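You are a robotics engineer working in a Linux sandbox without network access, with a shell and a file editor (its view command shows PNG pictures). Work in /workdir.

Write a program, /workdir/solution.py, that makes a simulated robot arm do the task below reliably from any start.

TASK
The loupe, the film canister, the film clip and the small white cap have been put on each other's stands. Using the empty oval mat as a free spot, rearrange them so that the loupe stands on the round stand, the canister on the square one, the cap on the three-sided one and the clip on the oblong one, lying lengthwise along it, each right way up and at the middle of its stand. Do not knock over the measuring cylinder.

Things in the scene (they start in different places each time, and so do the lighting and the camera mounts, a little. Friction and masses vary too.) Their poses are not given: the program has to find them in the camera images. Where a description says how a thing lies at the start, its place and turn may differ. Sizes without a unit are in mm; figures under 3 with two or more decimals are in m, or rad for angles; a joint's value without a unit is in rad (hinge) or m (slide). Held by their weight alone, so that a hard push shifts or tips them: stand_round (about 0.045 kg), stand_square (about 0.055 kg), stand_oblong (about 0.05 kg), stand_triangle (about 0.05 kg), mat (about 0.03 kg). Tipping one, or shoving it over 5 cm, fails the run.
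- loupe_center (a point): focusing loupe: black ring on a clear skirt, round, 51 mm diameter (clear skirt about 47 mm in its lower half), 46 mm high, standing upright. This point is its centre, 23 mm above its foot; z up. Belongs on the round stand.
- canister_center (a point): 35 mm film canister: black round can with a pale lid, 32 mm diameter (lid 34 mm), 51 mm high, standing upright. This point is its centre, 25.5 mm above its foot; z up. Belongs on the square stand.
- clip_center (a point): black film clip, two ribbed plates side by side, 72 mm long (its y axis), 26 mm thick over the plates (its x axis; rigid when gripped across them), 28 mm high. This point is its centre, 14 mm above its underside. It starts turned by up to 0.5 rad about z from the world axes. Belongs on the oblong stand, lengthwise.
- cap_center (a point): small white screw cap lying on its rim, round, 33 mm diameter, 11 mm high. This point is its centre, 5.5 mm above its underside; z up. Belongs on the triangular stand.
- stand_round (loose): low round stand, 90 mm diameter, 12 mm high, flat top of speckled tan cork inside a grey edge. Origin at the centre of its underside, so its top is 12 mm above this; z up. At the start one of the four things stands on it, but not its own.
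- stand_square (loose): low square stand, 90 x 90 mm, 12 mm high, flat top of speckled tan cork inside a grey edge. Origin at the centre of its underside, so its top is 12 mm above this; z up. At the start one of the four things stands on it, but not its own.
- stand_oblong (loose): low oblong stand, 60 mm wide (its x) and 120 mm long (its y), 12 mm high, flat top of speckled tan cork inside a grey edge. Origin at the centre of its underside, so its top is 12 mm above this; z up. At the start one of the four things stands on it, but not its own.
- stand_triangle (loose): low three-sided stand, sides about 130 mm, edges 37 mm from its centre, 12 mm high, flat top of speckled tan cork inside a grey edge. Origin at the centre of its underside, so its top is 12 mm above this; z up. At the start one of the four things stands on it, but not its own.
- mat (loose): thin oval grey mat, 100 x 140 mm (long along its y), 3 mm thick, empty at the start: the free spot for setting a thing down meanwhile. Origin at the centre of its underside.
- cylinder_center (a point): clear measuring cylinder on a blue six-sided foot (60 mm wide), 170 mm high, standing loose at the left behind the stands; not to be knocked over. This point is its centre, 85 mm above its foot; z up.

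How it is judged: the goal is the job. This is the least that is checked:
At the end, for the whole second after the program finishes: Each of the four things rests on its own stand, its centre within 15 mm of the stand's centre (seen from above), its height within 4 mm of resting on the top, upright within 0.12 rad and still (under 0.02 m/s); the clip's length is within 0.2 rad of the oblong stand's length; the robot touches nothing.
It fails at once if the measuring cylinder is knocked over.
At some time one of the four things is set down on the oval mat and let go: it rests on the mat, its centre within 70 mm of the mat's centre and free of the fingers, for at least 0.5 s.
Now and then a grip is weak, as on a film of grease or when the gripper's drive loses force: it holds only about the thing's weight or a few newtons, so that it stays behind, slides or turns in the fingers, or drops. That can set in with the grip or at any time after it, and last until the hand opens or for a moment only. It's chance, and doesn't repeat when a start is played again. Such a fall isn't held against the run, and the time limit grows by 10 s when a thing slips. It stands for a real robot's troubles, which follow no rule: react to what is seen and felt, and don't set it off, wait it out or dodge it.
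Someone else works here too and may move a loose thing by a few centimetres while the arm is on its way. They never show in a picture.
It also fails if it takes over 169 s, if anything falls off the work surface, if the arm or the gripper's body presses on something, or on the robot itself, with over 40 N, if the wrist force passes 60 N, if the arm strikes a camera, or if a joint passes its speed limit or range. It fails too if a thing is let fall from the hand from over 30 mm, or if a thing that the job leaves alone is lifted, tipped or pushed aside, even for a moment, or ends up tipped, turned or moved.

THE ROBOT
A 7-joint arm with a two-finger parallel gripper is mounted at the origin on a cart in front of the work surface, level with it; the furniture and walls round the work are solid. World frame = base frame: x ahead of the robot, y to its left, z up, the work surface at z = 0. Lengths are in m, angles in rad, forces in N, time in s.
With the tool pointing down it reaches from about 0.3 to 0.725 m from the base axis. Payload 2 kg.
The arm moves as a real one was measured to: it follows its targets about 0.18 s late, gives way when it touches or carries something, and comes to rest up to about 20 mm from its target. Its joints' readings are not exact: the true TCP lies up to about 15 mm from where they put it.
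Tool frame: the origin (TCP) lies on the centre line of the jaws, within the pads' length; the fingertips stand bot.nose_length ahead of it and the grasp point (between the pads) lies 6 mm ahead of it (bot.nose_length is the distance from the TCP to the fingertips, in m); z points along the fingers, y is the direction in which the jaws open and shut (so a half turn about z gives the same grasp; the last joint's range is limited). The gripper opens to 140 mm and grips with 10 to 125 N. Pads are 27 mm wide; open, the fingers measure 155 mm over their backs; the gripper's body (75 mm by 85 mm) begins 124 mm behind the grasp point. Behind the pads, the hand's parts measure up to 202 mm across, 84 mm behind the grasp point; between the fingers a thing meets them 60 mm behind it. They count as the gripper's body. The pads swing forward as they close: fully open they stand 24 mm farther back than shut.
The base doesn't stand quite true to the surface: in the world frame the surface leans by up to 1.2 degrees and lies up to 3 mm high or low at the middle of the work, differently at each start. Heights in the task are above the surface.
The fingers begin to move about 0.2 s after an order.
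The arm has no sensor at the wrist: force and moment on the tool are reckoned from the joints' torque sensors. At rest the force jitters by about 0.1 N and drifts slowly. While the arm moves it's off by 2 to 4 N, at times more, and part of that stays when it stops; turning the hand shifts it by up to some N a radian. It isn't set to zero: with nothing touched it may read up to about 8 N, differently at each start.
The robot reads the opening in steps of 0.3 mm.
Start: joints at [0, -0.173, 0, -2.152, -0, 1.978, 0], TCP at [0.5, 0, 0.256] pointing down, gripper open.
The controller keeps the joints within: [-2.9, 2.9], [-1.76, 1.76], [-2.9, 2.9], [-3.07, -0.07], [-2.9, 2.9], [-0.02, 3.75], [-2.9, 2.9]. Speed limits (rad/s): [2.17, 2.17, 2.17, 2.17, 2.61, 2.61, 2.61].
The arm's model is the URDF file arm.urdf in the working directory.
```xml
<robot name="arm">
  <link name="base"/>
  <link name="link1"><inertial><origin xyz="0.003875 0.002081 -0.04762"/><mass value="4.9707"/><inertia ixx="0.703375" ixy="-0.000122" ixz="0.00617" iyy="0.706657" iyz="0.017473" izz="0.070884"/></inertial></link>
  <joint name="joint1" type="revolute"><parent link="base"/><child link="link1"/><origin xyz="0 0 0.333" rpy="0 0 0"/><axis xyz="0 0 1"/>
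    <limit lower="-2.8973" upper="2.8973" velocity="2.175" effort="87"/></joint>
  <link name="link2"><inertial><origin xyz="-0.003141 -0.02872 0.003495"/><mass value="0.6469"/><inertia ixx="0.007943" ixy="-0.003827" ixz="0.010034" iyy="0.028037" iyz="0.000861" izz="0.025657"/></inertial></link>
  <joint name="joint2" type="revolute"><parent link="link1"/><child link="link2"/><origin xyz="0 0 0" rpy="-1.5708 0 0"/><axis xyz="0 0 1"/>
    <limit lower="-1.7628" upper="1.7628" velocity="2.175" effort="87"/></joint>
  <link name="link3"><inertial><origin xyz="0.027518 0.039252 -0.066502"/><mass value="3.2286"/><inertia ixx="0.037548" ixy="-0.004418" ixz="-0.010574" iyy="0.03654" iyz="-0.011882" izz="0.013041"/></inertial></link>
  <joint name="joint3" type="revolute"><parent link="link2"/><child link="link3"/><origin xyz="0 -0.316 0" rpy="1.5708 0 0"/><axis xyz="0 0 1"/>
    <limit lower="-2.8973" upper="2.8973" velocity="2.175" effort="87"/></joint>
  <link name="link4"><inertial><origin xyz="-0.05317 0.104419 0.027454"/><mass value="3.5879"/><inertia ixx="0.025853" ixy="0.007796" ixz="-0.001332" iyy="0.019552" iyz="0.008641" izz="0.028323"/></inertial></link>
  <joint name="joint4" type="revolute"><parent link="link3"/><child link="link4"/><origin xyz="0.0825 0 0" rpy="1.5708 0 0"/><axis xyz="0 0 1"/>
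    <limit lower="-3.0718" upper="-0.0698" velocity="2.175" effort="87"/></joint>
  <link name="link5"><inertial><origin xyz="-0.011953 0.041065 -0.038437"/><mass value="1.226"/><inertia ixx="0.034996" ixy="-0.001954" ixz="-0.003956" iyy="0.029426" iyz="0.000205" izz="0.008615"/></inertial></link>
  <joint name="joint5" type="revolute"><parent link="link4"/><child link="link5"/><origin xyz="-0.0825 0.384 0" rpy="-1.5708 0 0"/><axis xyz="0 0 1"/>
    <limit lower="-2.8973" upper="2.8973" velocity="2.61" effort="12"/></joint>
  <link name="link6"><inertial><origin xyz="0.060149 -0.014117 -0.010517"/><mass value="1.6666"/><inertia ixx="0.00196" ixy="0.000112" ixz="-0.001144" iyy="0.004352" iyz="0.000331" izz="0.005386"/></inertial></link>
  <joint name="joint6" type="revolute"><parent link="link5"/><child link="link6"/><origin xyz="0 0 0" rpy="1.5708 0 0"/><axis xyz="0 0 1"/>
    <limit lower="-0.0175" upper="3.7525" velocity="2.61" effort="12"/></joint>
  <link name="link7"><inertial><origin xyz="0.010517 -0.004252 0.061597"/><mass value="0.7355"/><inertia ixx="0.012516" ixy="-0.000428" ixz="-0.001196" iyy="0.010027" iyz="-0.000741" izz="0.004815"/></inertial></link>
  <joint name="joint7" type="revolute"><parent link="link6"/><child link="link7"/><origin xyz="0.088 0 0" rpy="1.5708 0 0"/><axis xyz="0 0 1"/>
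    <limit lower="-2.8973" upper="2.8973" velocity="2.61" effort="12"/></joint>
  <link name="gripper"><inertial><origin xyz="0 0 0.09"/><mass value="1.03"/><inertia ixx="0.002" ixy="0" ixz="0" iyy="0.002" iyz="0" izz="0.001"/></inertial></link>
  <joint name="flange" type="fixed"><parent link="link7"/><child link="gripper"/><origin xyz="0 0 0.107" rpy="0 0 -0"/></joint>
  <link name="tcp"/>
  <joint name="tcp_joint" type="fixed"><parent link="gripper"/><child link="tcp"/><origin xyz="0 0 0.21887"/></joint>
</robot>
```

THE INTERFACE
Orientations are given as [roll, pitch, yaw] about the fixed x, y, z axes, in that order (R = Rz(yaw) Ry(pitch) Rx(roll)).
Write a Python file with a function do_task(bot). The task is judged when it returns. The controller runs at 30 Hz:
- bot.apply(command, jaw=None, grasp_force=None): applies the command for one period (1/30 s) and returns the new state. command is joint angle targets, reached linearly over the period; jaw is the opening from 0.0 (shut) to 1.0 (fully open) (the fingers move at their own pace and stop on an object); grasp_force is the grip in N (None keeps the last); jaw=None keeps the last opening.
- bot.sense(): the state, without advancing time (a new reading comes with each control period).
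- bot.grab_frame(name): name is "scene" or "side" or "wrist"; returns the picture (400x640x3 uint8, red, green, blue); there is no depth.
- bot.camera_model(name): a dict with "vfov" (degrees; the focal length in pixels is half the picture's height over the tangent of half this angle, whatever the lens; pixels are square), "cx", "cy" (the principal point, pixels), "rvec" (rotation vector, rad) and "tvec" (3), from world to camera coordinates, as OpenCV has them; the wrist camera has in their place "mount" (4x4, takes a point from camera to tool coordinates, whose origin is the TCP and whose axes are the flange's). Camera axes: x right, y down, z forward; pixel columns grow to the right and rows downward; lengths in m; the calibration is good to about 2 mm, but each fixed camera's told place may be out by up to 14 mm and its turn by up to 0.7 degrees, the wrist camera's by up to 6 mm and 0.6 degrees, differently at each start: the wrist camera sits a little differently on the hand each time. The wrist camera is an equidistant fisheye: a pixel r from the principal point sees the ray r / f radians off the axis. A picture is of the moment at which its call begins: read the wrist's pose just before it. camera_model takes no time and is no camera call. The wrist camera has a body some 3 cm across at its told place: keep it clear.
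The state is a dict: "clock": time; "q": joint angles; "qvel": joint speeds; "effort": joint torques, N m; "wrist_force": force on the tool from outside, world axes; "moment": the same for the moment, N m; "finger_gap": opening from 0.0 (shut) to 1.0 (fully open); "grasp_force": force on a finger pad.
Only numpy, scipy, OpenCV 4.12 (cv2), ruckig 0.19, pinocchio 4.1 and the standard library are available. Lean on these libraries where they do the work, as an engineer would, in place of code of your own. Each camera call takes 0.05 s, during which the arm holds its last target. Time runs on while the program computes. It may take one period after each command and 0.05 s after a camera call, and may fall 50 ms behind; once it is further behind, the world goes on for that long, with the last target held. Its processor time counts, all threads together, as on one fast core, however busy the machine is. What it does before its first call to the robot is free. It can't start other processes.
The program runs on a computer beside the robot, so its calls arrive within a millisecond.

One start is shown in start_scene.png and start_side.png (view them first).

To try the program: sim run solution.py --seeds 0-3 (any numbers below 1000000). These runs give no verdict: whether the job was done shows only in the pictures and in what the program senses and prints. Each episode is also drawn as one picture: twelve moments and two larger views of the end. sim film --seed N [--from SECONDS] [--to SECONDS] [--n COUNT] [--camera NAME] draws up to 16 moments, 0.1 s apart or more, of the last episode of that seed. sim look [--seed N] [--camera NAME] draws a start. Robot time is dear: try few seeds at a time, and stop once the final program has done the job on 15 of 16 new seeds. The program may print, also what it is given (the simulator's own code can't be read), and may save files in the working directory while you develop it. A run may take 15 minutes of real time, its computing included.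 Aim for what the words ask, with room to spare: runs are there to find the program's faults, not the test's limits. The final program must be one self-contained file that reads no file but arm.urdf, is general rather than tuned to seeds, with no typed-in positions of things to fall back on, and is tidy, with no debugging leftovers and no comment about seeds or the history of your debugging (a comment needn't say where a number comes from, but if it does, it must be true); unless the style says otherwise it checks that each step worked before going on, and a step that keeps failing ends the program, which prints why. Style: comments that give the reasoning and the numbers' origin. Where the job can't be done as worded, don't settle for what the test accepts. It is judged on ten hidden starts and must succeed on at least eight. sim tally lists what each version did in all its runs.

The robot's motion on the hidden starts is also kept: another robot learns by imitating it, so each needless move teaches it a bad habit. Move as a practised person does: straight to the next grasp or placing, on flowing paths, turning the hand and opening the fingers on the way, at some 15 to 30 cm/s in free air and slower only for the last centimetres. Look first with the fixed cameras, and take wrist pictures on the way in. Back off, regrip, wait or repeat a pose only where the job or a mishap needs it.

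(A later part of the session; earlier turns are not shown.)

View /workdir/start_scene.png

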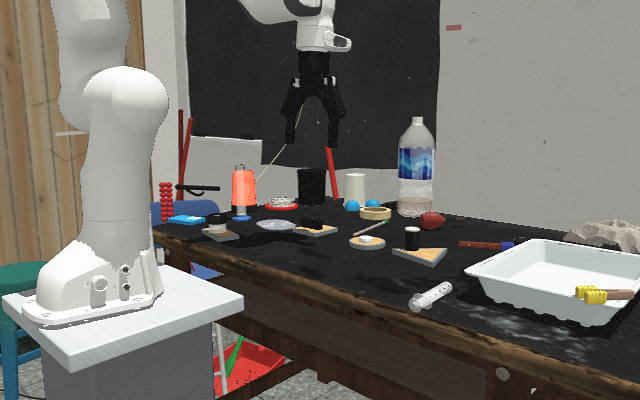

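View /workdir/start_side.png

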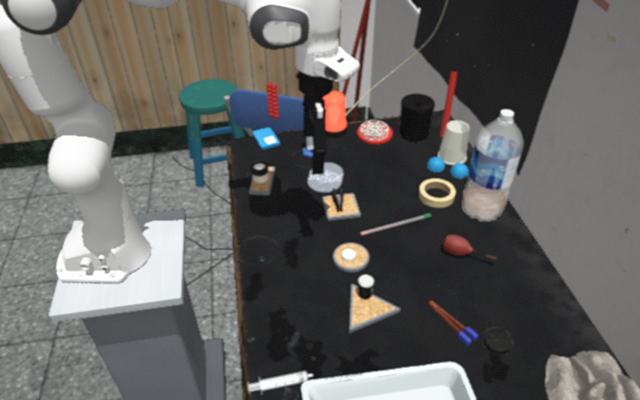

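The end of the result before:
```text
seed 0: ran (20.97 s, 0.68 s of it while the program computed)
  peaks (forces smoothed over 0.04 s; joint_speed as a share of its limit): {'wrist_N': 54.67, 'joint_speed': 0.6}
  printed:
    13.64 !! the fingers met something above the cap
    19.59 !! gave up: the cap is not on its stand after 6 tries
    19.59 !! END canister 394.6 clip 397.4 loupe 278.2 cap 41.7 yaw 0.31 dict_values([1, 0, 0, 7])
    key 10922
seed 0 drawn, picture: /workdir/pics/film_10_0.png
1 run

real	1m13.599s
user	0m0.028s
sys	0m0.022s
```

```bash
cd /workdir; python3 an.py 10922 s; python3 an.py 10922 e 0 14 | head -90; python3 an.py 10922 p 0 14; python3 an.py 10922 g
```

View /workdir/pics/w.png

View /workdir/pics/g.png

```text
2.17 >travel -2.75 [484.9  40.4  26.3  -0.    0. ] err [-3.2 -4.5 -3. ] push -0.55
2.61 >pick loupe True [-3.6  0.  -5.4] 48.93 29.77
4.97 >travel -8.20 [672.  -98.1  16.4  -0.    0. ] err [-5.2 12.6 -4.1] push 0.68
5.24 >place mat
7.19 >travel -1.59 [671.8 175.4  17.1  -0.    0. ] err [ 0.9  1.9 -4. ] push 2.76
7.62 >pick cap True [-1.9  0.  -1.2] 29.59 33.44
9.79 >travel -1.52 [454.   45.5  18.1  -0.    0. ] err [-9.   7.7 -3.5] push 6.03
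10.06 >place triangle
11.24 >travel -1.92 [446.9  51.   14.8  -0.    0. ] err [-4.2  4.8 -2.2] push -0.98
11.68 >pick cap True [ 1.6  0.  -2.8] 29.59 34.57
12.53 >travel -0.11 [463.   51.5  17.9  -0.    0. ] err [ -5.2 -11.9  -3.5] push 3.33
12.79 >place triangle
13.64 >travel 5.84 [474.6  63.6  23.5  -0.    0. ] err [-15.7  14.6  -2. ] push 22.59
13.64 !! the fingers met something above the cap
13.64 >pick cap False
15.51 >travel -3.79 [486.   11.1  14.1  -0.    0. ] err [-8.4 -3.  -2.5] push 0.93
15.94 >pick cap True [ 2.   0.  -3.6] 29.59 34.09
16.89 >travel 0.54 [488.3  68.7  17.9  -0.    0. ] err [-5.1 24.4 -2.8] push 6.29
17.16 >place triangle
18.04 >travel -2.03 [491.   56.5  14.6  -0.    0. ] err [-14.8 -11.6  -1.6] push 3.87
18.48 >pick cap True [ 2.7 -0.  -1.8] 29.01 34.79
19.32 >travel -1.21 [494.5  32.5  17.6  -0.    0. ] err [-15.1  -7.6  -2.9] push 5.78
19.59 >place triangle
19.59 !! gave up: the cap is not on its stand after 6 tries
19.59 !! END canister 394.6 clip 397.4 loupe 278.2 cap 41.7 yaw 0.31 dict_values([1, 0, 0, 7])
0.64   sup square True [ 501.2 -158.4   13.9   -0.1] [-0.  -0.7 -2.   1.3  9.3 -4.8  0.2  0.3 -1.   3.2 -0.4  0.7]
0.64   sup oblong True [432.6 232.8 -22.   -2. ] [ -0.   -1.6  -2.4   4.   11.3 -16.    0.2   1.   -1.4   3.9  -1.5   0.9]
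0.64   sup triangle True [454.4  34.6 -14.3  -2. ] [ -0.   -2.3  -2.3   6.   11.4 -21.    0.3   1.4  -2.3   3.9  -1.9   0.8]
0.64   sup round True [678.3 168.4   0.9   0. ] [ -0.   -2.4  -2.4   6.8  11.7 -24.9   0.7   1.6  -1.7   4.   -2.4   0.9]
0.64   sup mat True [ 669.9 -107.1    1.     0.4] [ -0.   -2.3  -2.3   7.   11.8 -26.2   0.6   1.6  -1.3   3.9  -2.6   0.8]
0.78   sup triangle True [451.6  34.9 -14.3  -2.2] [  0.   -2.4  -2.3   7.3  11.9 -27.1   0.6   1.7  -1.3   3.9  -2.6   0.8]
0.78   loc loupe 0.01 False [480.2  33.4  12. ] 0.00 q 0.76 s 1.00 1998.59
0.81   sup round True [676.3 168.4   1.3  -0.3] [ -0.   -2.4  -2.4   7.7  12.  -28.9   0.6   1.8  -1.1   4.   -2.8   0.9]
0.84   loc cap 0.01 False [671.6 170.1  12. ] 0.00 q 0.94 s 1.00 1313.00
1.06   sup triangle True [450.2  36.  -14.5  -2.2] [ -0.1  -2.7  -2.3   7.3  13.6 -29.9   1.9   1.8  -1.5   2.9  -2.8   0.8]
1.06   loc loupe 0.01 False [478.7  34.7  12. ] 0.00 q 0.75 s 1.00 1948.92
1.09   sup square True [ 491.  -156.6   13.8    0.7] [ -0.2  -2.7  -2.2   7.   14.2 -29.2   1.8   1.8  -1.5   3.4  -2.7   1. ]
1.12   loc clip 0.01 False [ 492.  -159.7   12. ] -5.01 q 0.60 s 1.00 1409.85
1.12   loc clip 0.06 False [ 491.8 -160.5   12. ] -4.49 q 0.59 s 1.00 1440.95
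1.12   loc clip 0.01 False [ 492.  -159.8   12. ] -5.18 q 0.60 s 1.00 1412.96
1.34   sup triangle True [455.1  43.2 -16.3  -3. ] [ -0.1  -1.3  -1.3   0.5  25.7 -15.   30.8   2.6  -1.3  -2.8  -1.6  -0.2]
1.34   loc loupe 0.01 False [483.3  41.   12. ] 0.00 q 0.77 s 1.00 2087.85
1.38   sup oblong True [439.2 243.2 -24.2  -1.9] [ -0.2  -0.2  -3.4   2.9  27.9 -17.7  30.6   2.3  -0.3  -4.9  -2.2  -1.2]
1.41   loc canister 0.01 False [442.1 245.5  12. ] 0.00 q 0.85 s 1.00 2098.27
1.62   sup triangle True [455.6  43.  -16.4  -3.2] [ -0.2   0.3  -6.5   3.7  30.5 -16.4  23.9   2.5   0.4  -7.5  -2.6  -1.3]
1.62   loc loupe 0.01 False [483.8  41.   12. ] 0.00 q 0.77 s 1.00 2110.62
1.91   sup triangle True [456.7  42.4 -16.4  -3.4] [ -0.2   1.3  -8.8   5.5  31.1 -16.3  21.8   2.2   1.6  -8.6  -2.3  -0.9]
1.91   loc loupe 0.01 False [484.9  40.4  12. ] 0.00 q 0.76 s 1.00 2142.04
2.17 >travel -2.75 [484.9  40.4  26.3  -0.    0. ] err [-3.2 -4.5 -3. ] push -0.55
2.61 >pick loupe True [-3.6  0.  -5.4] 48.93 29.77
2.69   sup mat False [ 668.9 -106.7   -1.     0.4] [ -0.2   1.3  -8.8   5.5  31.1 -16.3  21.8   2.2   1.6  -8.6  -2.3  -0.9]
2.73   sup round False [686.4 167.9  -0.6  -0.5] [ -0.2   1.3  -8.8   5.5  31.1 -16.3  21.8   2.2   1.6  -8.6  -2.3  -0.9]
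2.98   sup mat False [ 668.9 -106.7   -1.     0.4] [ -0.2   1.3  -8.8   5.5  31.1 -16.3  21.8   2.2   1.6  -8.6  -2.3  -0.9]
3.01   sup square True [ 493.9 -146.4   12.    -1.7] [  0.    4.6  -1.   14.4  31.3 -19.3  27.5   1.7   7.8  -4.8  -3.4   2.7]
3.04   loc clip 0.01 False [ 495.  -150.7   12. ] -5.72 q 0.58 s 1.00 1670.48
3.04   loc clip 0.06 False [ 494.7 -150.8   12. ] -6.28 q 0.55 s 1.00 1624.57
3.04   loc clip 0.01 False [ 494.8 -150.6   12. ] -6.40 q 0.58 s 1.00 1682.17
3.26   sup mat False [ 671.7 -102.5   -1.     0.4] [  0.    4.6  -1.   14.4  31.3 -19.3  27.5   1.7   7.8  -4.8  -3.4   2.7]
3.29   sup oblong True [446.1 246.3 -24.3  -1.9] [ -0.7   7.2  -2.7  19.8  31.7 -21.2  30.4   2.1  10.3  -4.9  -3.1   1.2]
3.33   loc canister 0.01 False [448.9 249.   12. ] 0.00 q 0.86 s 1.00 2452.75
3.54   sup mat False [ 672.6 -103.7   -1.2    0.3] [ -0.7   7.2  -2.7  19.8  31.7 -21.2  30.4   2.1  10.3  -4.9  -3.1   1.2]
3.58   sup triangle True [460.1  47.6 -16.2  -4. ] [ -0.8   5.6  -0.9  17.   31.2 -20.9  25.3   2.3   9.3  -5.   -4.    2.5]
3.83   sup mat False [ 672.2 -101.6   -0.8    0.3] [ -0.8   5.6  -0.9  17.   31.2 -20.9  25.3   2.3   9.3  -5.   -4.    2.5]
4.11   sup mat True [ 668.2 -104.4   -0.3    1.2] [ -1.3   4.4  -6.3   9.6  30.7 -14.   22.7   4.4  13.5   1.4  -5.6   0. ]
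4.14   sup round True [682.  174.6  -0.2  -3.3] [ -1.8   4.3   1.8   7.8  32.3 -13.5  19.2   4.1  11.5  -0.4  -5.8   0.7]
4.17   loc cap 0.01 False [677.1 176.4  12. ] 0.00 q 0.92 s 1.00 1462.35
4.97 >travel -8.20 [672.  -98.1  16.4  -0.    0. ] err [-5.2 12.6 -4.1] push 0.68
5.24 >place mat
5.33   sup round True [682.2 175.3  -0.2  -3.5] [ -1.9   3.9   2.3   8.2  32.6 -13.4  18.5   4.1  11.9  -0.7  -5.8   0.9]
5.33   loc cap 0.01 False [677.4 177.1  12. ] 0.00 q 0.92 s 1.00 1560.28
5.36   sup mat True [669.1 -98.1  -0.1   2.7] [ -1.9   5.5   3.3   7.8  32.9 -13.6  17.7   4.6  11.7  -0.   -6.    0.6]
5.39   loc loupe 0.01 False [663.6 -91.4   3. ] -90.01 q 0.69 s 1.00 1838.88
5.61   sup round True [681.1 176.   -0.2  -3.8] [ -1.9   5.2   3.1   7.6  32.7 -13.7  17.2   4.6  11.8  -0.1  -5.9   0.7]
5.61   loc cap 0.01 False [676.4 177.8  12. ] 0.00 q 0.93 s 1.00 1542.72
5.64   sup mat True [669.1 -98.    0.1   3.2] [ -1.9   5.7   3.4   7.4  32.9 -13.8  17.    4.7  11.8   0.   -6.1   0.7]
5.67   loc loupe 0.01 False [663.6 -90.7   3. ] -90.01 q 0.71 s 1.00 1837.81
5.89   sup round True [680.9 175.9  -0.2  -4. ] [ -1.9   6.3   3.3   8.2  32.9 -12.7  17.3   5.1  11.9  -0.6  -5.7   1.3]
5.89   loc cap 0.01 False [676.  177.6  12. ] 0.00 q 0.92 s 1.00 1401.38
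5.92   sup mat True [669.2 -98.4   0.1   3.4] [ -1.9   6.2   3.    8.   32.8 -12.8  17.2   5.2  11.8  -0.4  -5.8   1.2]
5.96   loc loupe 0.01 False [663.7 -90.9   3. ] -90.01 q 0.71 s 1.00 1691.18
6.17   sup round True [680.3 175.4  -0.4  -3.9] [ -2.2   7.    2.1   7.7  32.3 -13.8  17.6   5.1  10.7  -0.6  -4.9   1.9]
6.17   loc cap 0.01 False [675.5 177.   12. ] 0.00 q 0.93 s 1.00 1370.49
6.21   sup triangle True [453.3  47.5 -15.5  -5.9] [ -1.9   7.    1.1   4.7  31.5 -12.9  15.6   4.5   8.2  -0.3  -4.    2.1]
6.46   sup round True [677.9 174.4  -0.2  -4.2] [ -1.8   6.4   0.9   4.1  31.4 -12.8  14.7   4.5   8.1  -0.   -4.    1.8]
6.46   loc cap 0.01 False [672.7 176.   12. ] 0.00 q 0.93 s 1.00 1253.85
6.49   sup mat True [666.1 -99.2   0.5   4.4] [ -1.4   5.5   1.5   2.   31.  -12.3  11.1   4.6   7.7  -1.   -4.2   2.7]
6.53   loc loupe 0.01 False [660.4 -91.1   3. ] -90.01 q 0.31 s 1.00 920.95
6.53   loc loupe 0.06 False [660.2 -90.7   3. ] -90.01 q 0.28 s 1.00 852.09
6.53   loc loupe 0.01 False [660.4 -91.1   3. ] -90.01 q 0.31 s 1.00 919.17
6.74   sup round True [677.1 174.9  -0.2  -4.1] [ -1.3   4.    1.3   2.4  31.1 -12.2  11.2   4.5   8.8  -0.3  -4.3   2.2]
6.74   loc cap 0.01 False [672.1 175.8  12. ] 0.00 q 0.99 s 0.63 777.24
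7.03   sup round True [677.4 174.7  -0.   -4.4] [ -0.7   2.2   1.8   2.2  30.8 -11.6  11.    4.4  10.2  -0.7  -4.6   2.5]
7.03   loc cap 0.01 False [671.6 175.8  12. ] 0.00 q 0.98 s 0.84 1018.03
7.06   sup square True [ 490.3 -144.4   13.    -5. ] [-0.7  2.5  0.8  1.9 29.3 -9.4 11.4  3.9  9.3 -1.3 -4.9  4.6]
7.19 >travel -1.59 [671.8 175.4  17.1  -0.    0. ] err [ 0.9  1.9 -4. ] push 2.76
7.62 >pick cap True [-1.9  0.  -1.2] 29.59 33.44
7.71   sup triangle False [453.3  46.1 -15.4  -6.1] [-0.7  2.5  0.8  1.9 29.3 -9.4 11.4  3.9  9.3 -1.3 -4.9  4.6]
7.74   sup round True [682.4 185.1  -0.5  -4.3] [-0.7  2.6  0.8  1.9 29.3 -9.4 11.3  3.9  9.3 -1.4 -4.9  4.7]
7.99   sup triangle False [453.3  46.1 -15.4  -6.1] [-0.7  2.6  0.8  1.9 29.3 -9.4 11.3  3.9  9.3 -1.4 -4.9  4.7]
8.03   sup square True [ 490.3 -144.2   13.1   -4.7] [-0.9  2.9  0.9  2.1 29.1 -9.2 11.3  4.   9.1 -1.8 -4.9  4.8]
8.06   loc clip 0.01 False [ 490.1 -153.3   12. ] -6.52 q 0.71 s 0.91 1736.83
8.28   sup triangle True [453.2  46.  -15.4  -6.3] [-0.5  3.2  0.9  2.5 29.3 -9.  11.4  3.7  8.3 -2.5 -4.9  5.3]
8.31   sup oblong False [434.1 244.9 -23.   -2.7] [-0.5  3.2  0.9  2.5 29.3 -9.  11.4  3.7  8.3 -2.5 -4.9  5.3]
8.56   sup triangle True [452.9  45.6 -15.3  -6.6] [-0.7  1.8  0.2 -1.1 29.4 -7.6 11.3  3.4  7.8 -2.6 -5.4  5.5]
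8.84   sup triangle True [452.3  45.1 -15.3  -7.1] [-0.6  0.1 -0.  -5.3 29.1 -6.7 10.9  2.8  7.1 -2.7 -5.6  5.9]
8.88   sup mat True [ 666.1 -100.7    0.6    4.9] [-0.6  1.3 -0.  -4.9 29.8 -6.7 10.5  2.8  5.9 -2.8 -4.6  5. ]
8.91   loc loupe 0.01 False [659.9 -91.3   3. ] -90.01 q 0.43 s 0.56 814.66
9.12   sup triangle True [452.1  45.5 -15.2  -7.5] [-0.8  0.7  0.5 -6.4 29.6 -6.5 10.1  2.4  5.6 -3.  -5.   4.9]
9.16   sup round False [680.6 184.7  -0.4  -4.9] [-0.8  0.7  0.5 -6.4 29.6 -6.5 10.1  2.4  5.6 -3.  -5.   4.9]
9.79 >travel -1.52 [454.   45.5  18.1  -0.    0. ] err [-9.   7.7 -3.5] push 6.03
10.06 >place triangle
10.14   sup triangle True [460.2  47.2 -14.6  -7.5] [-0.8  0.6  0.4 -6.4 29.5 -6.4 10.2  2.5  5.7 -3.  -5.   5. ]
10.14   loc cap 0.01 False [446.8  51.2  12. ] -90.01 q 0.88 s 1.00 1113.49
10.43   sup triangle True [460.2  47.2 -14.6  -7.5] [-0.7  0.7  0.4 -6.6 29.6 -6.4 10.3  2.5  5.7 -3.  -5.1  5.1]
10.43   loc cap 0.01 False [446.8  51.2  12. ] -90.01 q 0.90 s 1.00 1129.82
```

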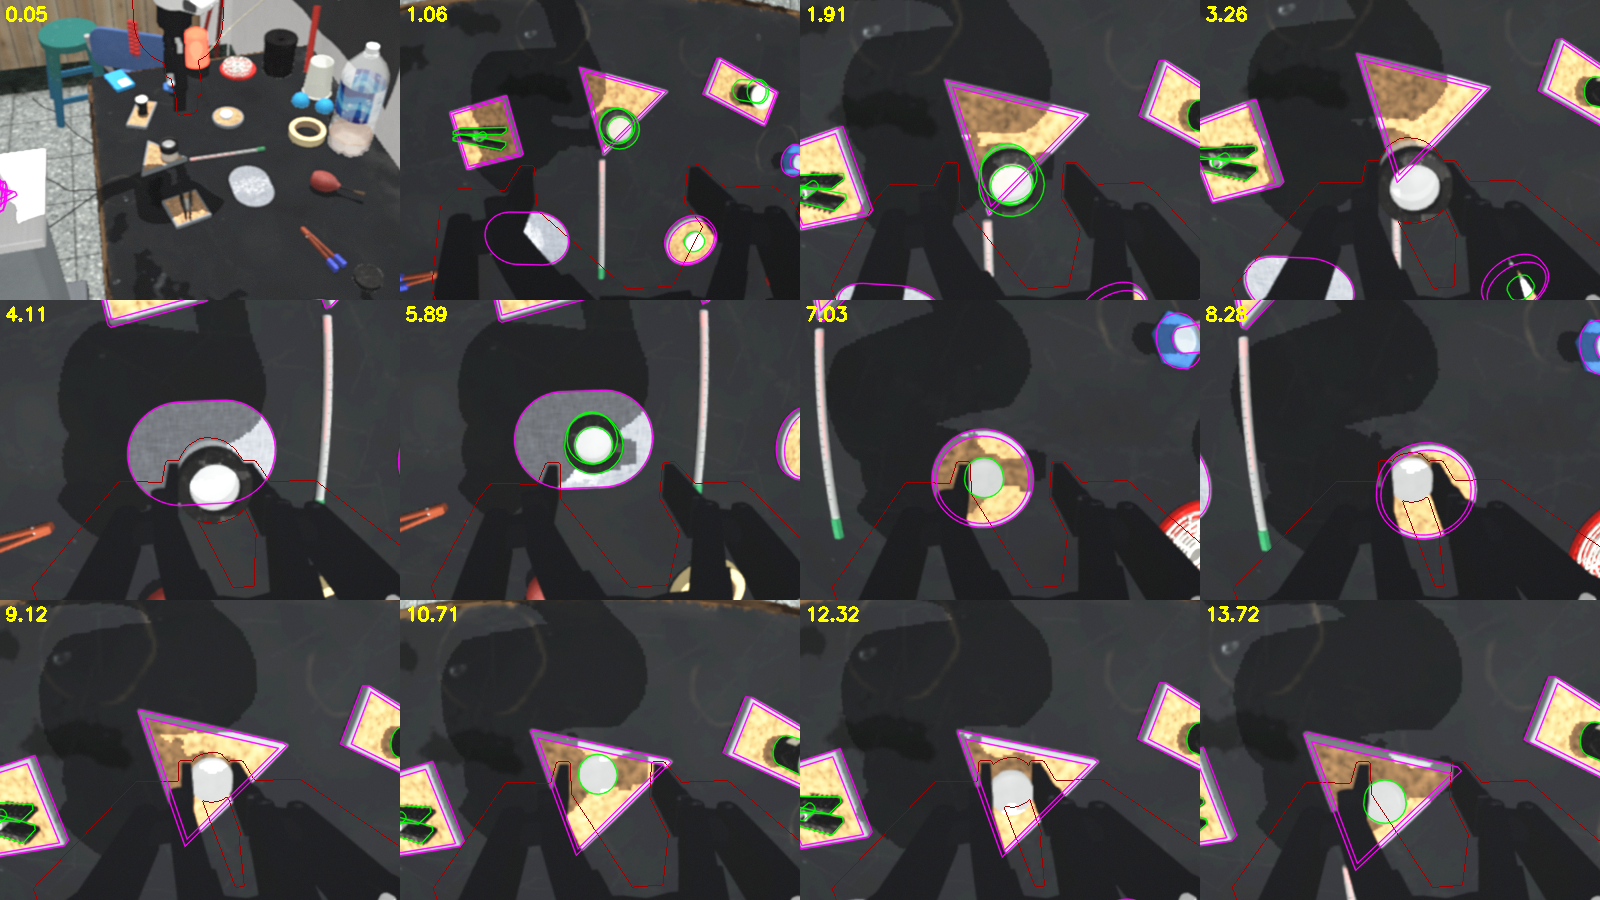

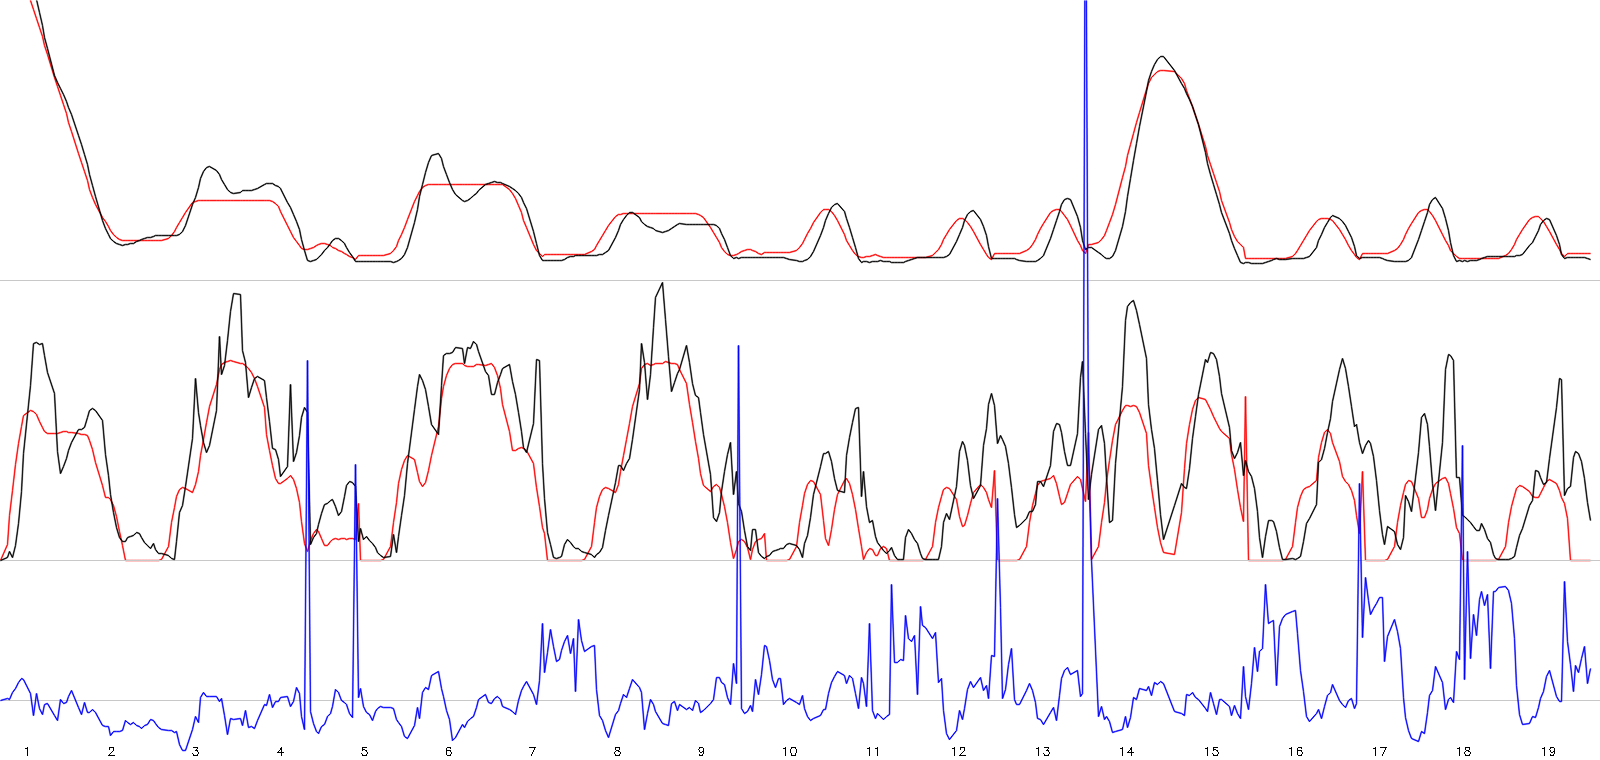

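```bash
cd /workdir; cat > idf.py <<'E'
from probe2 import *
from scipy.optimize import least_squares
np.set_printoptions(precision=3,suppress=True,linewidth=200)
L1=[l for l in pickle.load(open('data/p2.pkl','rb'))[0] if l[1]['clock']<22]
L2=[(l[0],l[2]) for l in pickle.load(open('data/run_10922.pkl','rb'))['t']]
segs=[[l for l in L1 if a<=l[1]['clock']<a+4.2] for a in (0,4.1,8.1,12.1,17.6)]+[[l for l in L2 if a<=l[1]['clock']<b] for a,b in((0,4.25),(5.35,7.05),(7.85,9.3),(13.85,15.25))]
h=1/240;n=int(4.2/h);S=[]
for L in segs:
    A=L1 if any(L[0] is l for l in L1) else L2
    tt=[];uu=[];prev=np.array([0,-.173,0,-2.152,0,1.978,0])
    for u,s in A:tt+=[s['clock']-1/30+1e-3,s['clock']];uu+=[prev,u];prev=u
    uu=np.array(uu);t=np.array([s['clock'] for u,s in L]);Q=np.array([s['q'] for u,s in L]);T=t[0]+h*np.arange(n)
    U=np.array([np.interp(t[0]+h*np.arange(-48,n+2),tt,uu[:,j]) for j in range(7)]).T;Qi=np.array([np.interp(T,t,Q[:,j]) for j in range(7)]).T
    M=np.array([pin.crba(m,dd,q).copy() for q in Qi]);J=np.array([pin.computeFrameJacobian(m,dd,q,m.getFrameId('gripper'),pin.LOCAL_WORLD_ALIGNED) for q in Qi])
    C=np.array([pin.nonLinearEffects(m,dd,q,v)-pin.computeGeneralizedGravity(m,dd,q) for q,v in zip(Qi,np.gradient(Qi,h,axis=0))])
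    S.append((U,Qi,M,J,T<=t[-1],L[0][1]['qvel'],C))
U,Q,M,J,W,V0,C=[np.array(x) for x in zip(*S)]
def sim(P):
    P=P[:,None];K,D,Fr,Ar,B=[P[...,7*i:7*i+7] for i in range(5)];kx=np.repeat(P[...,35:37],3,-1);dx=np.repeat(P[...,37:39],3,-1);d=P[:,0,39]/h;ms=P[...,40:41]
    q=np.broadcast_to(Q[:,0],(len(P),)+Q[:,0].shape).copy();v=q*0+V0;out=[];fr=np.zeros_like(q)
    for i in range(n):
        if i%8==0:out.append((q-Q[:,i])*W[:,i,None]);Mi=np.linalg.inv(M[:,i]+(Ar+h*D)[...,None]*np.eye(7));dg=np.einsum('...ii->...i',Mi)
        x=48+i-d;k=x.astype(int);f=(x-k)[:,None,None];u=U[:,k].transpose(1,0,2)*(1-f)+U[:,k+1].transpose(1,0,2)*f;e=u-q
        tau=K*e-D*v+np.einsum('sij,psi->psj',J[:,i],kx*np.einsum('sij,psj->psi',J[:,i],e)-dx*np.einsum('sij,psj->psi',J[:,i],v))+B-ms*J[:,i,2]-C[:,i]
        v=v+h*(Mi@tau[...,None])[...,0]
        for _ in range(4):fr=np.clip(fr-.5*(v+h*(Mi@fr[...,None])[...,0])/(h*dg),-Fr,Fr)
        v=v+h*(Mi@fr[...,None])[...,0];q=q+h*v
    return np.array(out).transpose(1,0,2,3).reshape(len(P),-1)*1e3
p0=np.r_[40,30,50,25,35,25,10, 4,6,5,5,3,2,1, [1]*4,.3,.5,.3, [.1]*7,[0]*7,400,15,37,2,.05,0.]
sc=np.r_[p0[:28],[.5]*7,p0[35:40],3]
f=lambda p:np.r_[sim(p[None])[0],(p-p0)/sc*2]
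def jac(p):
    R=sim(np.vstack([p,p+np.diag(sc*.01)]));return np.vstack([((R[1:]-R[0])/(sc*.01)[:,None]).T,np.diag(2/sc)])
lo=np.r_[[0]*28,[-9]*7,0,0,0,0,0,-30];hi=np.full(41,np.inf);hi[39]=.19
r=least_squares(f,p0,jac,bounds=(lo,hi),x_scale=sc,max_nfev=40)
print(r.x[:35].reshape(5,7),r.x[35:]);print(sim(r.x[None]).reshape(-1,9,7).std(0));np.save('data/arm.npy',r.x)
E
time python3 idf.py
```

```text
[[36.102 28.27  48.453 19.747 32.116 24.818 10.358]
 [ 4.008  6.489  5.375  4.398  2.957  2.007  0.952]
 [ 0.726  0.965  0.599  0.854  0.66   0.758  0.436]
 [ 0.098  0.192  0.11   0.046  0.013  0.041  0.045]
 [-0.051  0.829 -0.026  0.232 -0.095  0.251 -0.058]] [382.712  14.249  35.541   1.917   0.063   2.426]
[[0.107 0.374 0.07  0.196 0.002 1.337 0.134]
 [0.125 0.793 0.243 0.691 0.005 1.606 0.144]
 [0.099 0.582 0.211 0.518 0.003 0.257 0.2  ]
 [0.223 0.56  0.234 0.457 0.002 0.3   0.18 ]
 [0.338 0.4   0.272 0.312 0.004 0.597 0.117]
 [0.198 0.884 0.363 0.71  0.249 0.612 0.291]
 [0.268 1.13  0.154 0.622 0.205 0.453 0.275]
 [0.301 0.798 0.192 0.52  0.12  0.699 0.147]
 [0.129 0.582 0.146 0.5   0.088 0.603 0.331]]

real	0m4.649s
user	0m7.543s
sys	0m0.112s
```

```bash
cd /workdir; cat > ed.py <<'E'
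class Ed:
    def __enter__(s): s.t=open('solution.py').read(); return s
    def r(s,a,b):
        assert s.t.count(a)==1,(s.t.count(a),a); s.t=s.t.replace(a,b)
    def span(s,a,b,new):
        assert s.t.count(a)==1,(s.t.count(a),a); i=s.t.index(a); j=s.t.index(b,i); s.t=s.t[:i]+new+s.t[j:]
    def __exit__(s,e,*a):
        if e is None: open('solution.py','w').write(s.t)
E
python3 - <<'E'
from ed import *
with Ed() as e:
    e.span('''    """Follows poses closely''','''    MAX_STEP''','''    """Follows poses closely. The arm acts as springs and dampers between it and its targets,
    at the joints and at the flange, so each target is set ahead of the wanted angle by as
    much as yields the torque that the move needs."""

    # From a fit of that model to logged moves in free air (it left about 1 mrad).
    JOINT_SPRING = np.array([36, 28, 48, 20, 32, 25, 10.4])
    JOINT_DAMPER = np.array([4.0, 6.5, 5.4, 4.4, 3.0, 2.0, 0.95])
    FLANGE_SPRING = np.repeat([383, 14.2], 3)
    FLANGE_DAMPER = np.repeat([35.5, 1.9], 3)
    FRICTION = np.array([0.73, 0.96, 0.60, 0.85, 0.66, 0.76, 0.44])
    ROTOR = np.array([0.10, 0.19, 0.11, 0.05, 0.01, 0.04, 0.045])
    BIAS = np.array([-0.05, 0.83, -0.03, 0.23, -0.1, 0.25, -0.06])
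    EXTRA_WEIGHT = 2.4
    DEAD_TIME = 0.063
    KP, KI, KF, KE, KV = 0.3, 2.0, 300, 3.0, 0.0
''')
    e.r('''        self.tcp = model.getFrameId("tcp")
''','''        self.tcp, self.flange = model.getFrameId("tcp"), model.getFrameId("gripper")
''')
    e.span('''        self.wanted = deque''','''        hand = self.hand()''','''        self.wanted, self.speed = self.state["q"].copy(), np.zeros(7)
        self.due = deque([(-1.0, self.wanted)], maxlen=6)  # when which readings should show
        self.rub, self.trim = np.zeros((2, 7))
        self.last_dt = PERIOD
''')
    e.r('''        self.clock = None
''','')
    e.span('''    def elapsed(self)''','''

# ------''','''    def step(self, pose, dt=PERIOD, lead=0.0):
        """One control period. The pose lies `dt` along the move from the last one, and `lead`
        ahead of its time."""
        self.easing += 0.25 * (self.calibration - self.easing)
        self.eased += 0.25 * (self.easing - self.eased)
        q, _ = self.solve(pose, self.wanted)
        speed = (q - self.wanted) / dt
        acceleration = (speed - self.speed) * 2 / (dt + self.last_dt)
        self.pose, self.wanted, self.speed, self.last_dt = pose, q, speed, dt
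        speed = speed + acceleration * dt / 2  # a difference gives the speed half a step ago

        now = self.bot.sense()
        self.due.append((now["clock"] + PERIOD + lead + self.DEAD_TIME, q))
        times, readings = zip(*self.due)
        error = [np.interp(now["clock"], times, joint) for joint in zip(*readings)] - now["q"]
        # Friction turns round within a few mrad of travel; a joint that is stuck short of its
        # angle is leant on in the same way.
        self.rub = np.clip(self.rub + self.KF * dt * (speed + self.KE * error), -1, 1)
        self.trim = np.clip(self.trim + self.KI * dt * error, -0.02, 0.02)

        jacobian = pin.computeFrameJacobian(self.model, self.data, q, self.flange,
                                            pin.LOCAL_WORLD_ALIGNED)
        spring = np.diag(self.JOINT_SPRING) + jacobian.T * self.FLANGE_SPRING @ jacobian
        damper = np.diag(self.JOINT_DAMPER) + jacobian.T * self.FLANGE_DAMPER @ jacobian
        inertia = pin.crba(self.model, self.data, q) + np.diag(self.ROTOR)
        torque = (inertia @ acceleration + damper @ speed + self.FRICTION * self.rub
                  + self.EXTRA_WEIGHT * jacobian[2] - self.BIAS)
        command = q + np.linalg.solve(spring, torque) + self.trim + self.KP * error
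        command = np.clip(command, self.command - self.MAX_STEP, self.command + self.MAX_STEP)
        self.command = np.clip(command, self.model.lowerPositionLimit + 0.05,
                               self.model.upperPositionLimit - 0.05)
        self.state = self.bot.apply(self.command, min(self.opening / JAW_SPAN, 1.0), GRIP_FORCE)
        self.forces.append(self.state["wrist_force"][2])

    def yield_to_contact(self):
        """Take the height reached as the wanted one, so as to stop pressing."""
        pose = self.pose.copy()
        pose[2] = self.hand(calibration=self.eased).translation[2]
        self.wanted, self.speed = self.solve(pose, self.wanted)[0], np.zeros(7)
        self.due.clear()
        self.step(pose)
''')
    e.r("MAX_STEP = 1.8 * PERIOD  # keeps under the slowest joints' 2.17 rad/s","MAX_SPEED = 1.8  # well under the slowest joints' limit of 2.17 rad/s")
    e.r("command = np.clip(command, self.command - self.MAX_STEP, self.command + self.MAX_STEP)","command = self.command + np.clip(command - self.command, *self.MAX_SPEED * dt * np.r_[-1, 1])")
    e.r("self.arm, self.arm.wanted[-1]","self.arm, self.arm.wanted")
    e.r("PERIOD = 1 / 30\n","PERIOD = 1 / 30\nPICTURE_TIME = 0.05\n")
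    e.r('''        for other in cycle(SUPPORTS):
            view''','''        for other in cycle(SUPPORTS):
            yield True  # a picture comes next
            view''')
    e.r("yield from range(4)","yield from [False] * 3")
    e.r('''    def reachable(''','''    def tick(self, advance, watch=None):
        """One control period of a move, `advance(dt)` giving the pose. The target stands still
        during a picture, so half of that time is made up before it and half after."""
        picture = watch is not None and next(watch)
        lead = PICTURE_TIME / 2 if picture else 0.0
        dt, self.lead = PERIOD + self.lead + lead, lead
        self.arm.step(advance(dt), dt, lead)
        if picture:
            next(watch)

    def reachable(''')
    e.r("        self.last_placed = None\n","        self.last_placed = None\n        self.lead = 0.0\n")
    e.r("            arm.step(glide.advance(arm.elapsed(), goal, crossing, target, speed))\n",'''            feeling = descending and height < 0.012  # no pictures then: they delay the stop
            self.tick(partial(glide.advance, goal, crossing, target, speed),
                      None if feeling else watch)
''')
    e.span("            if not descending or now[2]","        while abs(glide.climb)","")
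    e.r("arm.step(glide.brake(arm.elapsed(), goal))","self.tick(partial(glide.brake, goal))")
    e.r('''            arm.step(glide.advance(arm.elapsed(), goal, clear, goal[2], 0.22))
            next(watch)''','''            self.tick(partial(glide.advance, goal, clear, goal[2], 0.22), watch)''')
    e.r("def advance(self, dt, goal, crossing, height, vertical_speed)","def advance(self, goal, crossing, height, vertical_speed, dt)")
    e.r("def brake(self, dt, goal)","def brake(self, goal, dt)")
    e.r("self.advance(dt, goal, False, 0.0, 1.0)","self.advance(goal, False, 0.0, 1.0, dt)")
E
cat > fake.py <<'E'
from solution import *
import solution
np.set_printoptions(precision=1,suppress=True,linewidth=200)
m=pin.buildModelFromUrdf('arm.urdf');dd=m.createData();P=np.load('data/arm.npy');K,D,Fr,Ar,B=P[:35].reshape(5,7);kx=np.repeat(P[35:37],3);dx=np.repeat(P[37:39],3);h=1/240
class Bot:
    nose_length=.025
    def __init__(s,f):s.q=np.array([0,-.1633,0,-2.1509,0,1.9785,0]);s.v=np.zeros(7);s.u=np.array([0,-.173,0,-2.152,0,1.978,0]);s.buf=deque([s.u]*15);s.t=0;s.fr=np.zeros(7);s.f=f;s.log=[]
    def sense(s):return dict(clock=s.t,q=s.q.copy(),qvel=s.v.copy(),wrist_force=np.zeros(3),finger_gap=.5,grasp_force=0)
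    def run(s,u,n):
        J=pin.computeFrameJacobian(m,dd,s.q,m.getFrameId('gripper'),pin.LOCAL_WORLD_ALIGNED);Mi=np.linalg.inv(pin.crba(m,dd,s.q)+np.diag(Ar+h*D));dg=np.diag(Mi)
        C=pin.nonLinearEffects(m,dd,s.q,s.v)-pin.computeGeneralizedGravity(m,dd,s.q)
        for i in range(n):
            s.buf.append(s.u+(u-s.u)*i/n);e=s.buf.popleft()-s.q
            v=s.v+h*Mi@(K*e-D*s.v+J.T@(kx*(J@e)-dx*(J@s.v))+B-P[40]*J[2]-C)
            for _ in range(4):s.fr=np.clip(s.fr-.5*(v+h*Mi@s.fr)/(h*dg),-Fr*s.f,Fr*s.f)
            s.v=v+h*Mi@s.fr;s.q=s.q+h*s.v;s.t+=h
        s.u=u
    def apply(s,u,j,f):s.run(u.copy(),8);s.log.append((s.t,s.arm.pose[:3].copy(),s.arm.hand(s.q).translation.copy()));return s.sense()
class Sc:
    things={};cylinder=Body('cylinder',np.array([2.,2,0]));surface=lambda s,p:.012
def trial(f):
    b=Bot(f);j=Job.__new__(Job);b.arm=j.arm=Arm(b,m);j.scene=Sc();j.grip=None;j.lead=0;R=[]
    def watch():
        while 1:
            yield True;b.run(b.u,12);yield from [False]*6
    for g in ([.48,.04,.026,0],[.67,-.1,.02,0],[.67,.17,.015,1.5],[.45,.04,.015,1],[.4,-.3,.02,0],[.41,-.29,.02,0],[.7,.1,.02,-1.5]):
        g=np.r_[g,0];n=len(b.log);j.travel([lambda:g],watch(),.06,.06,lambda:False);e=j.arm.hand().translation-g[:3]
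        for _ in range(12):j.arm.step(j.arm.pose)
        t,p,a=map(np.array,zip(*b.log[n:]));tr=a-np.array([np.interp(t-.063,t,x) for x in p.T]).T
        R.append([*e,*(j.arm.hand().translation-g[:3]),a[-30:,2].min()-g[2],*abs(tr).max(0)])
    return np.r_[abs(np.array(R)).max(0)*1e3,b.t]
if __name__=='__main__':
  for p in [(0,0,300,0),(.3,2,300,3),(.3,1,300,3),(0,1,300,3),(.3,1,600,3),(.3,1,600,1),(.6,1,600,1),(.3,1,1500,1),(.3,1,150,3)]:
    Arm.KP,Arm.KI,Arm.KF,Arm.KE=p;print(p)
    for f in(1,.75,1.3):print('   ',trial(f))
E
python3 fake.py
```

```text
Still running in the background as job /tmp/bash_jobs.1000/86b72bfe0931 (pid 1300).
```

```bash
cd /workdir; kill -- -$(cat /tmp/bash_jobs.1000/86b72bfe0931/pid); python3 - <<'E'
from ed import *
with Ed() as e:
    e.r('''                if target < floor and abs(pose[2] - target) < 0.001 and now[2] < target + 0.0015:
                    return now[2] - goal[2]
''','''                # The arm gets half a second at most to catch up with the end of the move.
                waited += target < floor and abs(pose[2] - target) < 0.001
                if waited > 15 or waited and now[2] < target + 0.0015:
                    return now[2] - goal[2]
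            if arm.state["clock"] > deadline:
                raise Failure("a move does not come to an end")
''')
    e.r("        crossing = descending = False\n","        crossing = descending = False\n        waited, deadline = 0, arm.state[\"clock\"] + 15\n")
E
OMP_NUM_THREADS=1 timeout 200 python3 fake.py
```

```text
(0, 0, 300, 0)
    [ 1.8  1.1  3.2  1.7  0.7  2.5  3.8  6.2  6.7  7.3 17.9]
    [ 3.   1.2  4.5  2.3  1.7  3.1  5.3  5.7  7.6  6.7 17.8]
Traceback (most recent call last):
  File "/workdir/fake.py", line 35, in <module>
    for f in(1,.75,1.3):print('   ',trial(f))
                                    ~~~~~^^^
  File "/workdir/fake.py", line 27, in trial
    g=np.r_[g,0];n=len(b.log);j.travel([lambda:g],watch(),.06,.06,lambda:False);e=j.arm.hand().translation-g[:3]
                              ~~~~~~~~^^^^^^^^^^^^^^^^^^^^^^^^^^^^^^^^^^^^^^^^^
  File "/workdir/solution.py", line 1080, in travel
    raise Failure("a move does not come to an end")
solution.Failure: a move does not come to an end
```

```bash
cd /workdir; sed -i 's/glide.climb <= 0 and/glide.climb < 1e-3 and/' solution.py; wc -l solution.py; OMP_NUM_THREADS=1 timeout 200 python3 fake.py; cat > f2.py <<'E'
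from fake import *
import fake
o=Bot.apply
def ap(s,*a):
    r=o(s,*a);t,p,h=s.log[-1]
    if 1.9<t<4.4:print('%.2f'%t,p*1e3,(h-np.array([np.interp(t-.063,[l[0] for l in s.log],[l[1][k] for l in s.log]) for k in range(3)]))*1e3,s.arm.rub)
    return r
Bot.apply=ap;Arm.KP,Arm.KI,Arm.KF,Arm.KE=0,0,300,0;trial(1)
E
timeout 60 python3 f2.py
```

```text
1227 solution.py
(0, 0, 300, 0)
    [ 1.8  1.1  3.2  1.7  0.7  2.5  3.8  6.2  6.7  7.3 17.9]
    [ 3.   1.2  4.5  2.3  1.7  3.1  5.3  5.7  7.6  6.7 17.8]
    [ 1.2  1.8  1.7  1.2  0.7  2.2  2.2  6.8  7.1  7.8 18.3]
(0.3, 2, 300, 3)
    [ 1.6  1.4  5.2  1.6  0.8  2.8  5.4  5.5  7.1  7.3 18.6]
    [ 2.6  2.   6.6  3.   1.3  4.9  6.8  5.8  6.8  9.5 18.6]
    [ 1.2  1.1  3.5  1.4  0.5  1.8  3.8  4.9  7.8  6.9 18.2]
(0.3, 1, 300, 3)
    [ 1.1  1.4  4.6  1.   0.7  1.8  4.9  5.4  6.6  6.4 18.3]
    [ 1.1  1.7  6.   2.8  1.   3.6  6.3  5.3  6.4  7.9 18.4]
    [ 1.3  1.3  2.9  1.2  0.3  1.1  3.2  5.2  8.   7.1 18.1]
(0, 1, 300, 3)
    [ 1.4  1.6  4.7  1.1  1.   1.3  5.3  5.5  6.2  6.4 18. ]
    [ 1.   2.   6.2  2.2  0.9  2.6  6.9  5.1  6.8  7.9 18.6]
    [ 2.   2.3  2.9  0.7  0.7  0.8  3.4  5.3  7.1  7.7 18.1]
(0.3, 1, 600, 3)
    [ 1.3  1.5  4.6  1.2  0.5  2.6  4.8  5.4  6.7  6.5 18.4]
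    [ 1.7  1.7  6.   1.9  1.2  4.9  6.3  5.1  6.4  8.1 18.3]
    [ 1.3  1.4  3.   1.3  0.5  1.5  3.2  5.3  7.8  6.9 18.2]
(0.3, 1, 600, 1)
    [ 1.2  1.5  4.6  1.1  0.5  1.8  4.8  5.3  6.5  6.4 18.4]
    [ 1.2  1.8  5.9  2.4  1.3  3.   6.2  5.2  6.3  7.8 18.3]
    [ 1.4  1.4  2.9  1.2  0.6  1.   3.2  5.2  7.7  6.8 18.1]
(0.6, 1, 600, 1)
    [ 1.3  1.2  4.7  1.1  1.   2.1  4.7  5.2  7.   6.8 18.2]
    [ 1.7  1.4  6.   2.7  2.2  3.3  6.   5.1  6.6  8.1 18.2]
    [ 1.3  0.6  3.1  1.3  0.8  1.5  3.3  5.1  8.3  6.6 18.1]
(0.3, 1, 1500, 1)
    [ 1.3  1.4  4.6  1.1  0.4  2.7  4.8  5.3  6.5  6.6 18.3]
    [ 1.8  1.7  6.   2.   0.8  5.2  6.2  5.4  6.   7.9 18.3]
    [ 1.4  1.4  3.   1.3  0.4  1.6  3.2  5.2  7.7  6.7 18.2]
(0.3, 1, 150, 3)
    [ 1.6  1.4  4.4  0.9  0.8  1.3  4.8  5.4  6.8  6.8 18.1]
    [ 2.2  1.9  5.8  1.8  0.8  2.2  6.2  5.4  6.8  8.1 18.2]
    [ 1.5  1.4  2.8  1.   0.3  1.4  3.2  5.2  8.4  8.  18. ]
1.93 [480.  40.  26.] [-0.3 -0.1  0.4] [ 1.   0.9 -1.  -1.  -0.8  0.9  0.8]
1.97 [480.  40.  26.] [-0.4 -0.1  0.3] [ 1.   0.9 -1.  -1.  -0.7  0.9  0.8]
2.00 [480.  40.  26.] [-0.4 -0.1  0.2] [ 1.   0.9 -1.  -1.  -0.7  0.9  0.8]
2.03 [480.   40.   26.2] [-0.4 -0.1  0.2] [ 1.   0.7 -1.  -1.  -0.7  0.7  0.8]
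2.12 [480.   40.   27.6] [-0.5 -0.1 -0.4] [ 1.  -0.6 -1.  -0.7 -0.7 -0.9  0.8]
2.15 [480.   40.   29.4] [-0.5 -0.1 -0.9] [ 1.  -1.  -1.  -0.5 -0.6 -1.   0.7]
2.18 [480.   40.   32.1] [-0.4 -0.1 -1.5] [ 1.  -1.  -1.  -0.1 -0.6 -1.   0.7]
2.22 [480.   40.   35.8] [-0.5 -0.2 -2.7] [ 1.  -1.  -1.   0.5 -0.5 -1.   0.6]
2.25 [480.   40.   40.1] [-0.9 -0.2 -3.8] [ 1.  -1.  -1.   1.  -0.4 -1.   0.6]
2.28 [480.   40.   48.7] [-1.3 -0.3 -4.4] [ 1.  -1.  -1.   1.  -0.3 -1.   0.5]
2.37 [480.1  39.9  57.5] [-1.6 -0.4 -6. ] [ 1.  -1.  -1.   1.  -0.2 -1.   0.4]
2.40 [480.4  39.7  62.2] [-1.2 -0.4 -3.1] [ 1.  -1.  -1.   1.  -0.2 -1.   0.1]
2.43 [481.   39.2  66.4] [-0.5 -0.3 -0.3] [ 0.9 -1.  -1.   1.  -0.2 -1.  -0.3]
2.47 [482.1  38.4  69.8] [-0.2 -0.2  1.2] [ 0.6 -1.  -1.   1.  -0.2 -1.  -0.9]
2.50 [483.8  37.2  72.2] [-0.1  0.1  2.5] [ 0.2 -0.7 -1.   1.  -0.2 -1.  -1. ]
2.53 [488.2  34.   74.5] [-0.   0.3  3.5] [-1.   1.  -1.   1.  -0.3 -1.  -1. ]
2.62 [494.5  29.3  75. ] [-2.   2.3  4.2] [-1.   1.  -1.   1.  -0.2 -1.  -1. ]
2.65 [498.9  26.1  75. ] [-1.3  1.6  3.9] [-1.   1.  -1.   1.  -0.2 -1.  -1. ]
2.68 [504.   22.3  75. ] [-0.4  0.7  2.7] [-1.   1.  -1.   1.  -0.1 -1.  -1. ]
2.72 [509.7  18.1  75. ] [-0.8  0.6  1.3] [-1.   1.  -1.   1.   0.1 -1.  -1. ]
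2.75 [516.   13.5  75. ] [-1.   0.4  0.1] [-1.   1.  -1.   1.   0.3 -1.  -1. ]
2.78 [528.1   4.5  75. ] [-1.   0.1 -0.8] [-1.   1.  -1.   1.   0.9 -1.  -1. ]
2.87 [541.1  -5.   75. ] [-4.1  2.4 -1.6] [-1.  1. -1.  1.  1. -1. -1.]
2.90 [548.6 -10.5  75. ] [-1.1  0.6 -1.5] [-1.  1. -1.  1.  1. -1. -1.]
2.93 [556.1 -16.1  75. ] [ 1.5 -0.9 -1.5] [-1.  1. -1.  1.  1. -1. -1.]
2.97 [563.6 -21.6  75. ] [ 1.9 -0.8 -1.4] [-1.  1. -1.  1.  1. -1. -1.]
3.00 [571.1 -27.1  75. ] [ 2.2 -0.6 -1.3] [-1.  1. -1.  1.  1. -1. -1.]
3.03 [584.3 -36.8  75. ] [ 2.3 -0.4 -1. ] [-1.  1. -1.  1.  1. -1. -1.]
3.12 [597.4 -46.5  75. ] [-1.7  3.4 -0.3] [-1.  1. -1.  1.  1. -1. -1.]
3.15 [604.9 -52.   75. ] [0.7 1.8 0.1] [-1.  1. -1.  1.  1. -1. -1.]
3.18 [612.4 -57.6  75. ] [2.5 0.7 0.3] [-1.  1. -1.  1.  1. -1. -1.]
3.22 [619.8 -63.   75. ] [2.1 1.1 0.4] [-1.  1. -1.  1.  1. -1. -1.]
3.25 [626.9 -68.3  75. ] [1.8 1.3 0.6] [-1.  1. -1.  1.  1. -1. -1.]
3.28 [638.5 -76.8  75. ] [1.7 1.5 0.7] [-1.  1. -1.  1.  1. -1. -1.]
3.37 [648.4 -84.1  75. ] [-1.2  3.6  1.1] [-1.  1. -1.  1.  1. -1. -1.]
3.40 [653.2 -87.6  75. ] [1.3 1.7 1.2] [-1.   1.  -0.7  1.   1.  -1.  -1. ]
3.43 [657.4 -90.7  74.7] [2.9 0.5 1.1] [-1.   1.  -0.5  1.   1.  -1.  -1. ]
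3.47 [660.9 -93.3  74. ] [2.9 0.2 0.9] [-1.   1.  -0.2  1.   1.  -1.  -1. ]
3.50 [663.9 -95.5  72.6] [ 2.8 -0.1  0.9] [-1.   1.   0.2  1.   1.  -1.  -1. ]
3.53 [667.5 -98.1  68. ] [ 2.5 -0.4  0.9] [-1.   1.   0.3  1.   1.   0.9 -1. ]
3.62 [669.3 -99.5  60.7] [ 0.7 -0.3  3.4] [-1.   1.   0.8  0.8  1.   1.  -1. ]
3.65 [669.8 -99.8  55.6] [ 0.7 -0.7  2.5] [-1.   1.   1.   0.2  0.9  1.  -1. ]
3.68 [ 670.  -100.    50.2] [ 0.3 -0.7  1.1] [-1.   1.   1.  -0.6  0.8  1.  -0.9]
3.72 [ 670.  -100.    44.8] [ 0.2 -0.3  1. ] [-1.   1.   1.  -1.   0.7  1.  -0.9]
3.75 [ 670.  -100.    39.4] [0.4 0.2 0.8] [-1.   1.   1.  -1.   0.6  1.  -0.8]
3.78 [ 670.  -100.    30.9] [0.6 0.7 0.4] [-1.   1.   1.  -1.   0.6  1.  -0.9]
3.87 [ 670.  -100.    24.6] [0.6 1.3 1. ] [-1.   1.   1.  -1.   0.5  1.  -0.8]
3.90 [ 670.  -100.    22.4] [ 0.4  1.2 -1.3] [-1.   1.   1.  -1.   0.3  1.  -0.7]
3.93 [ 670.  -100.    21.1] [ 0.3  1.1 -2.8] [-1.   1.   1.  -1.   0.2  1.  -0.6]
3.97 [ 670.  -100.    20.6] [ 0.2  1.  -3.5] [-1.   1.   1.  -1.  -0.   1.  -0.5]
4.00 [ 670.  -100.    20.6] [ 0.3  1.  -3.8] [-1.   0.8  1.  -1.  -0.2  0.8 -0.3]
4.03 [ 670. -100.   21.] [ 0.3  1.  -3.7] [-1.   0.6  1.  -0.9 -0.4  0.5 -0.2]
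4.07 [ 670.  -100.    21.6] [ 0.5  1.  -3.4] [-1.   0.3  1.  -0.9 -0.6  0.2 -0.1]
4.10 [ 670. -100.   22.] [ 0.8  0.9 -3.1] [-1.   0.1  1.  -0.8 -0.8 -0.   0. ]
4.13 [ 670.  -100.    22.1] [ 1.2  0.9 -2.8] [-1.   0.2  1.  -0.8 -1.   0.   0.1]
4.17 [ 670.  -100.    21.7] [ 1.5  0.7 -2.4] [-1.   0.4  1.  -0.9 -1.   0.3  0.2]
4.20 [ 670.  -100.    21.2] [ 1.6  0.4 -2.1] [-1.   0.7  1.  -1.  -1.   0.7  0.3]
4.23 [ 670.  -100.    20.5] [ 1.5  0.2 -1.8] [-1.   1.   1.  -1.  -1.   1.   0.4]
4.27 [ 670.  -100.    20.1] [ 1.2  0.1 -1.5] [-1.   1.   1.  -1.  -1.   1.   0.5]
4.30 [ 670.  -100.    20.1] [ 0.8 -0.  -1.4] [-1.   0.9  1.  -1.  -1.   0.9  0.6]
4.33 [ 670.  -100.    20.1] [ 0.5 -0.  -1.4] [-1.   0.9  1.  -1.  -1.   0.9  0.7]
4.37 [ 670.  -100.    20.1] [ 0.4 -0.1 -1.5] [-1.   0.9  1.  -1.  -1.   0.9  0.7]
```

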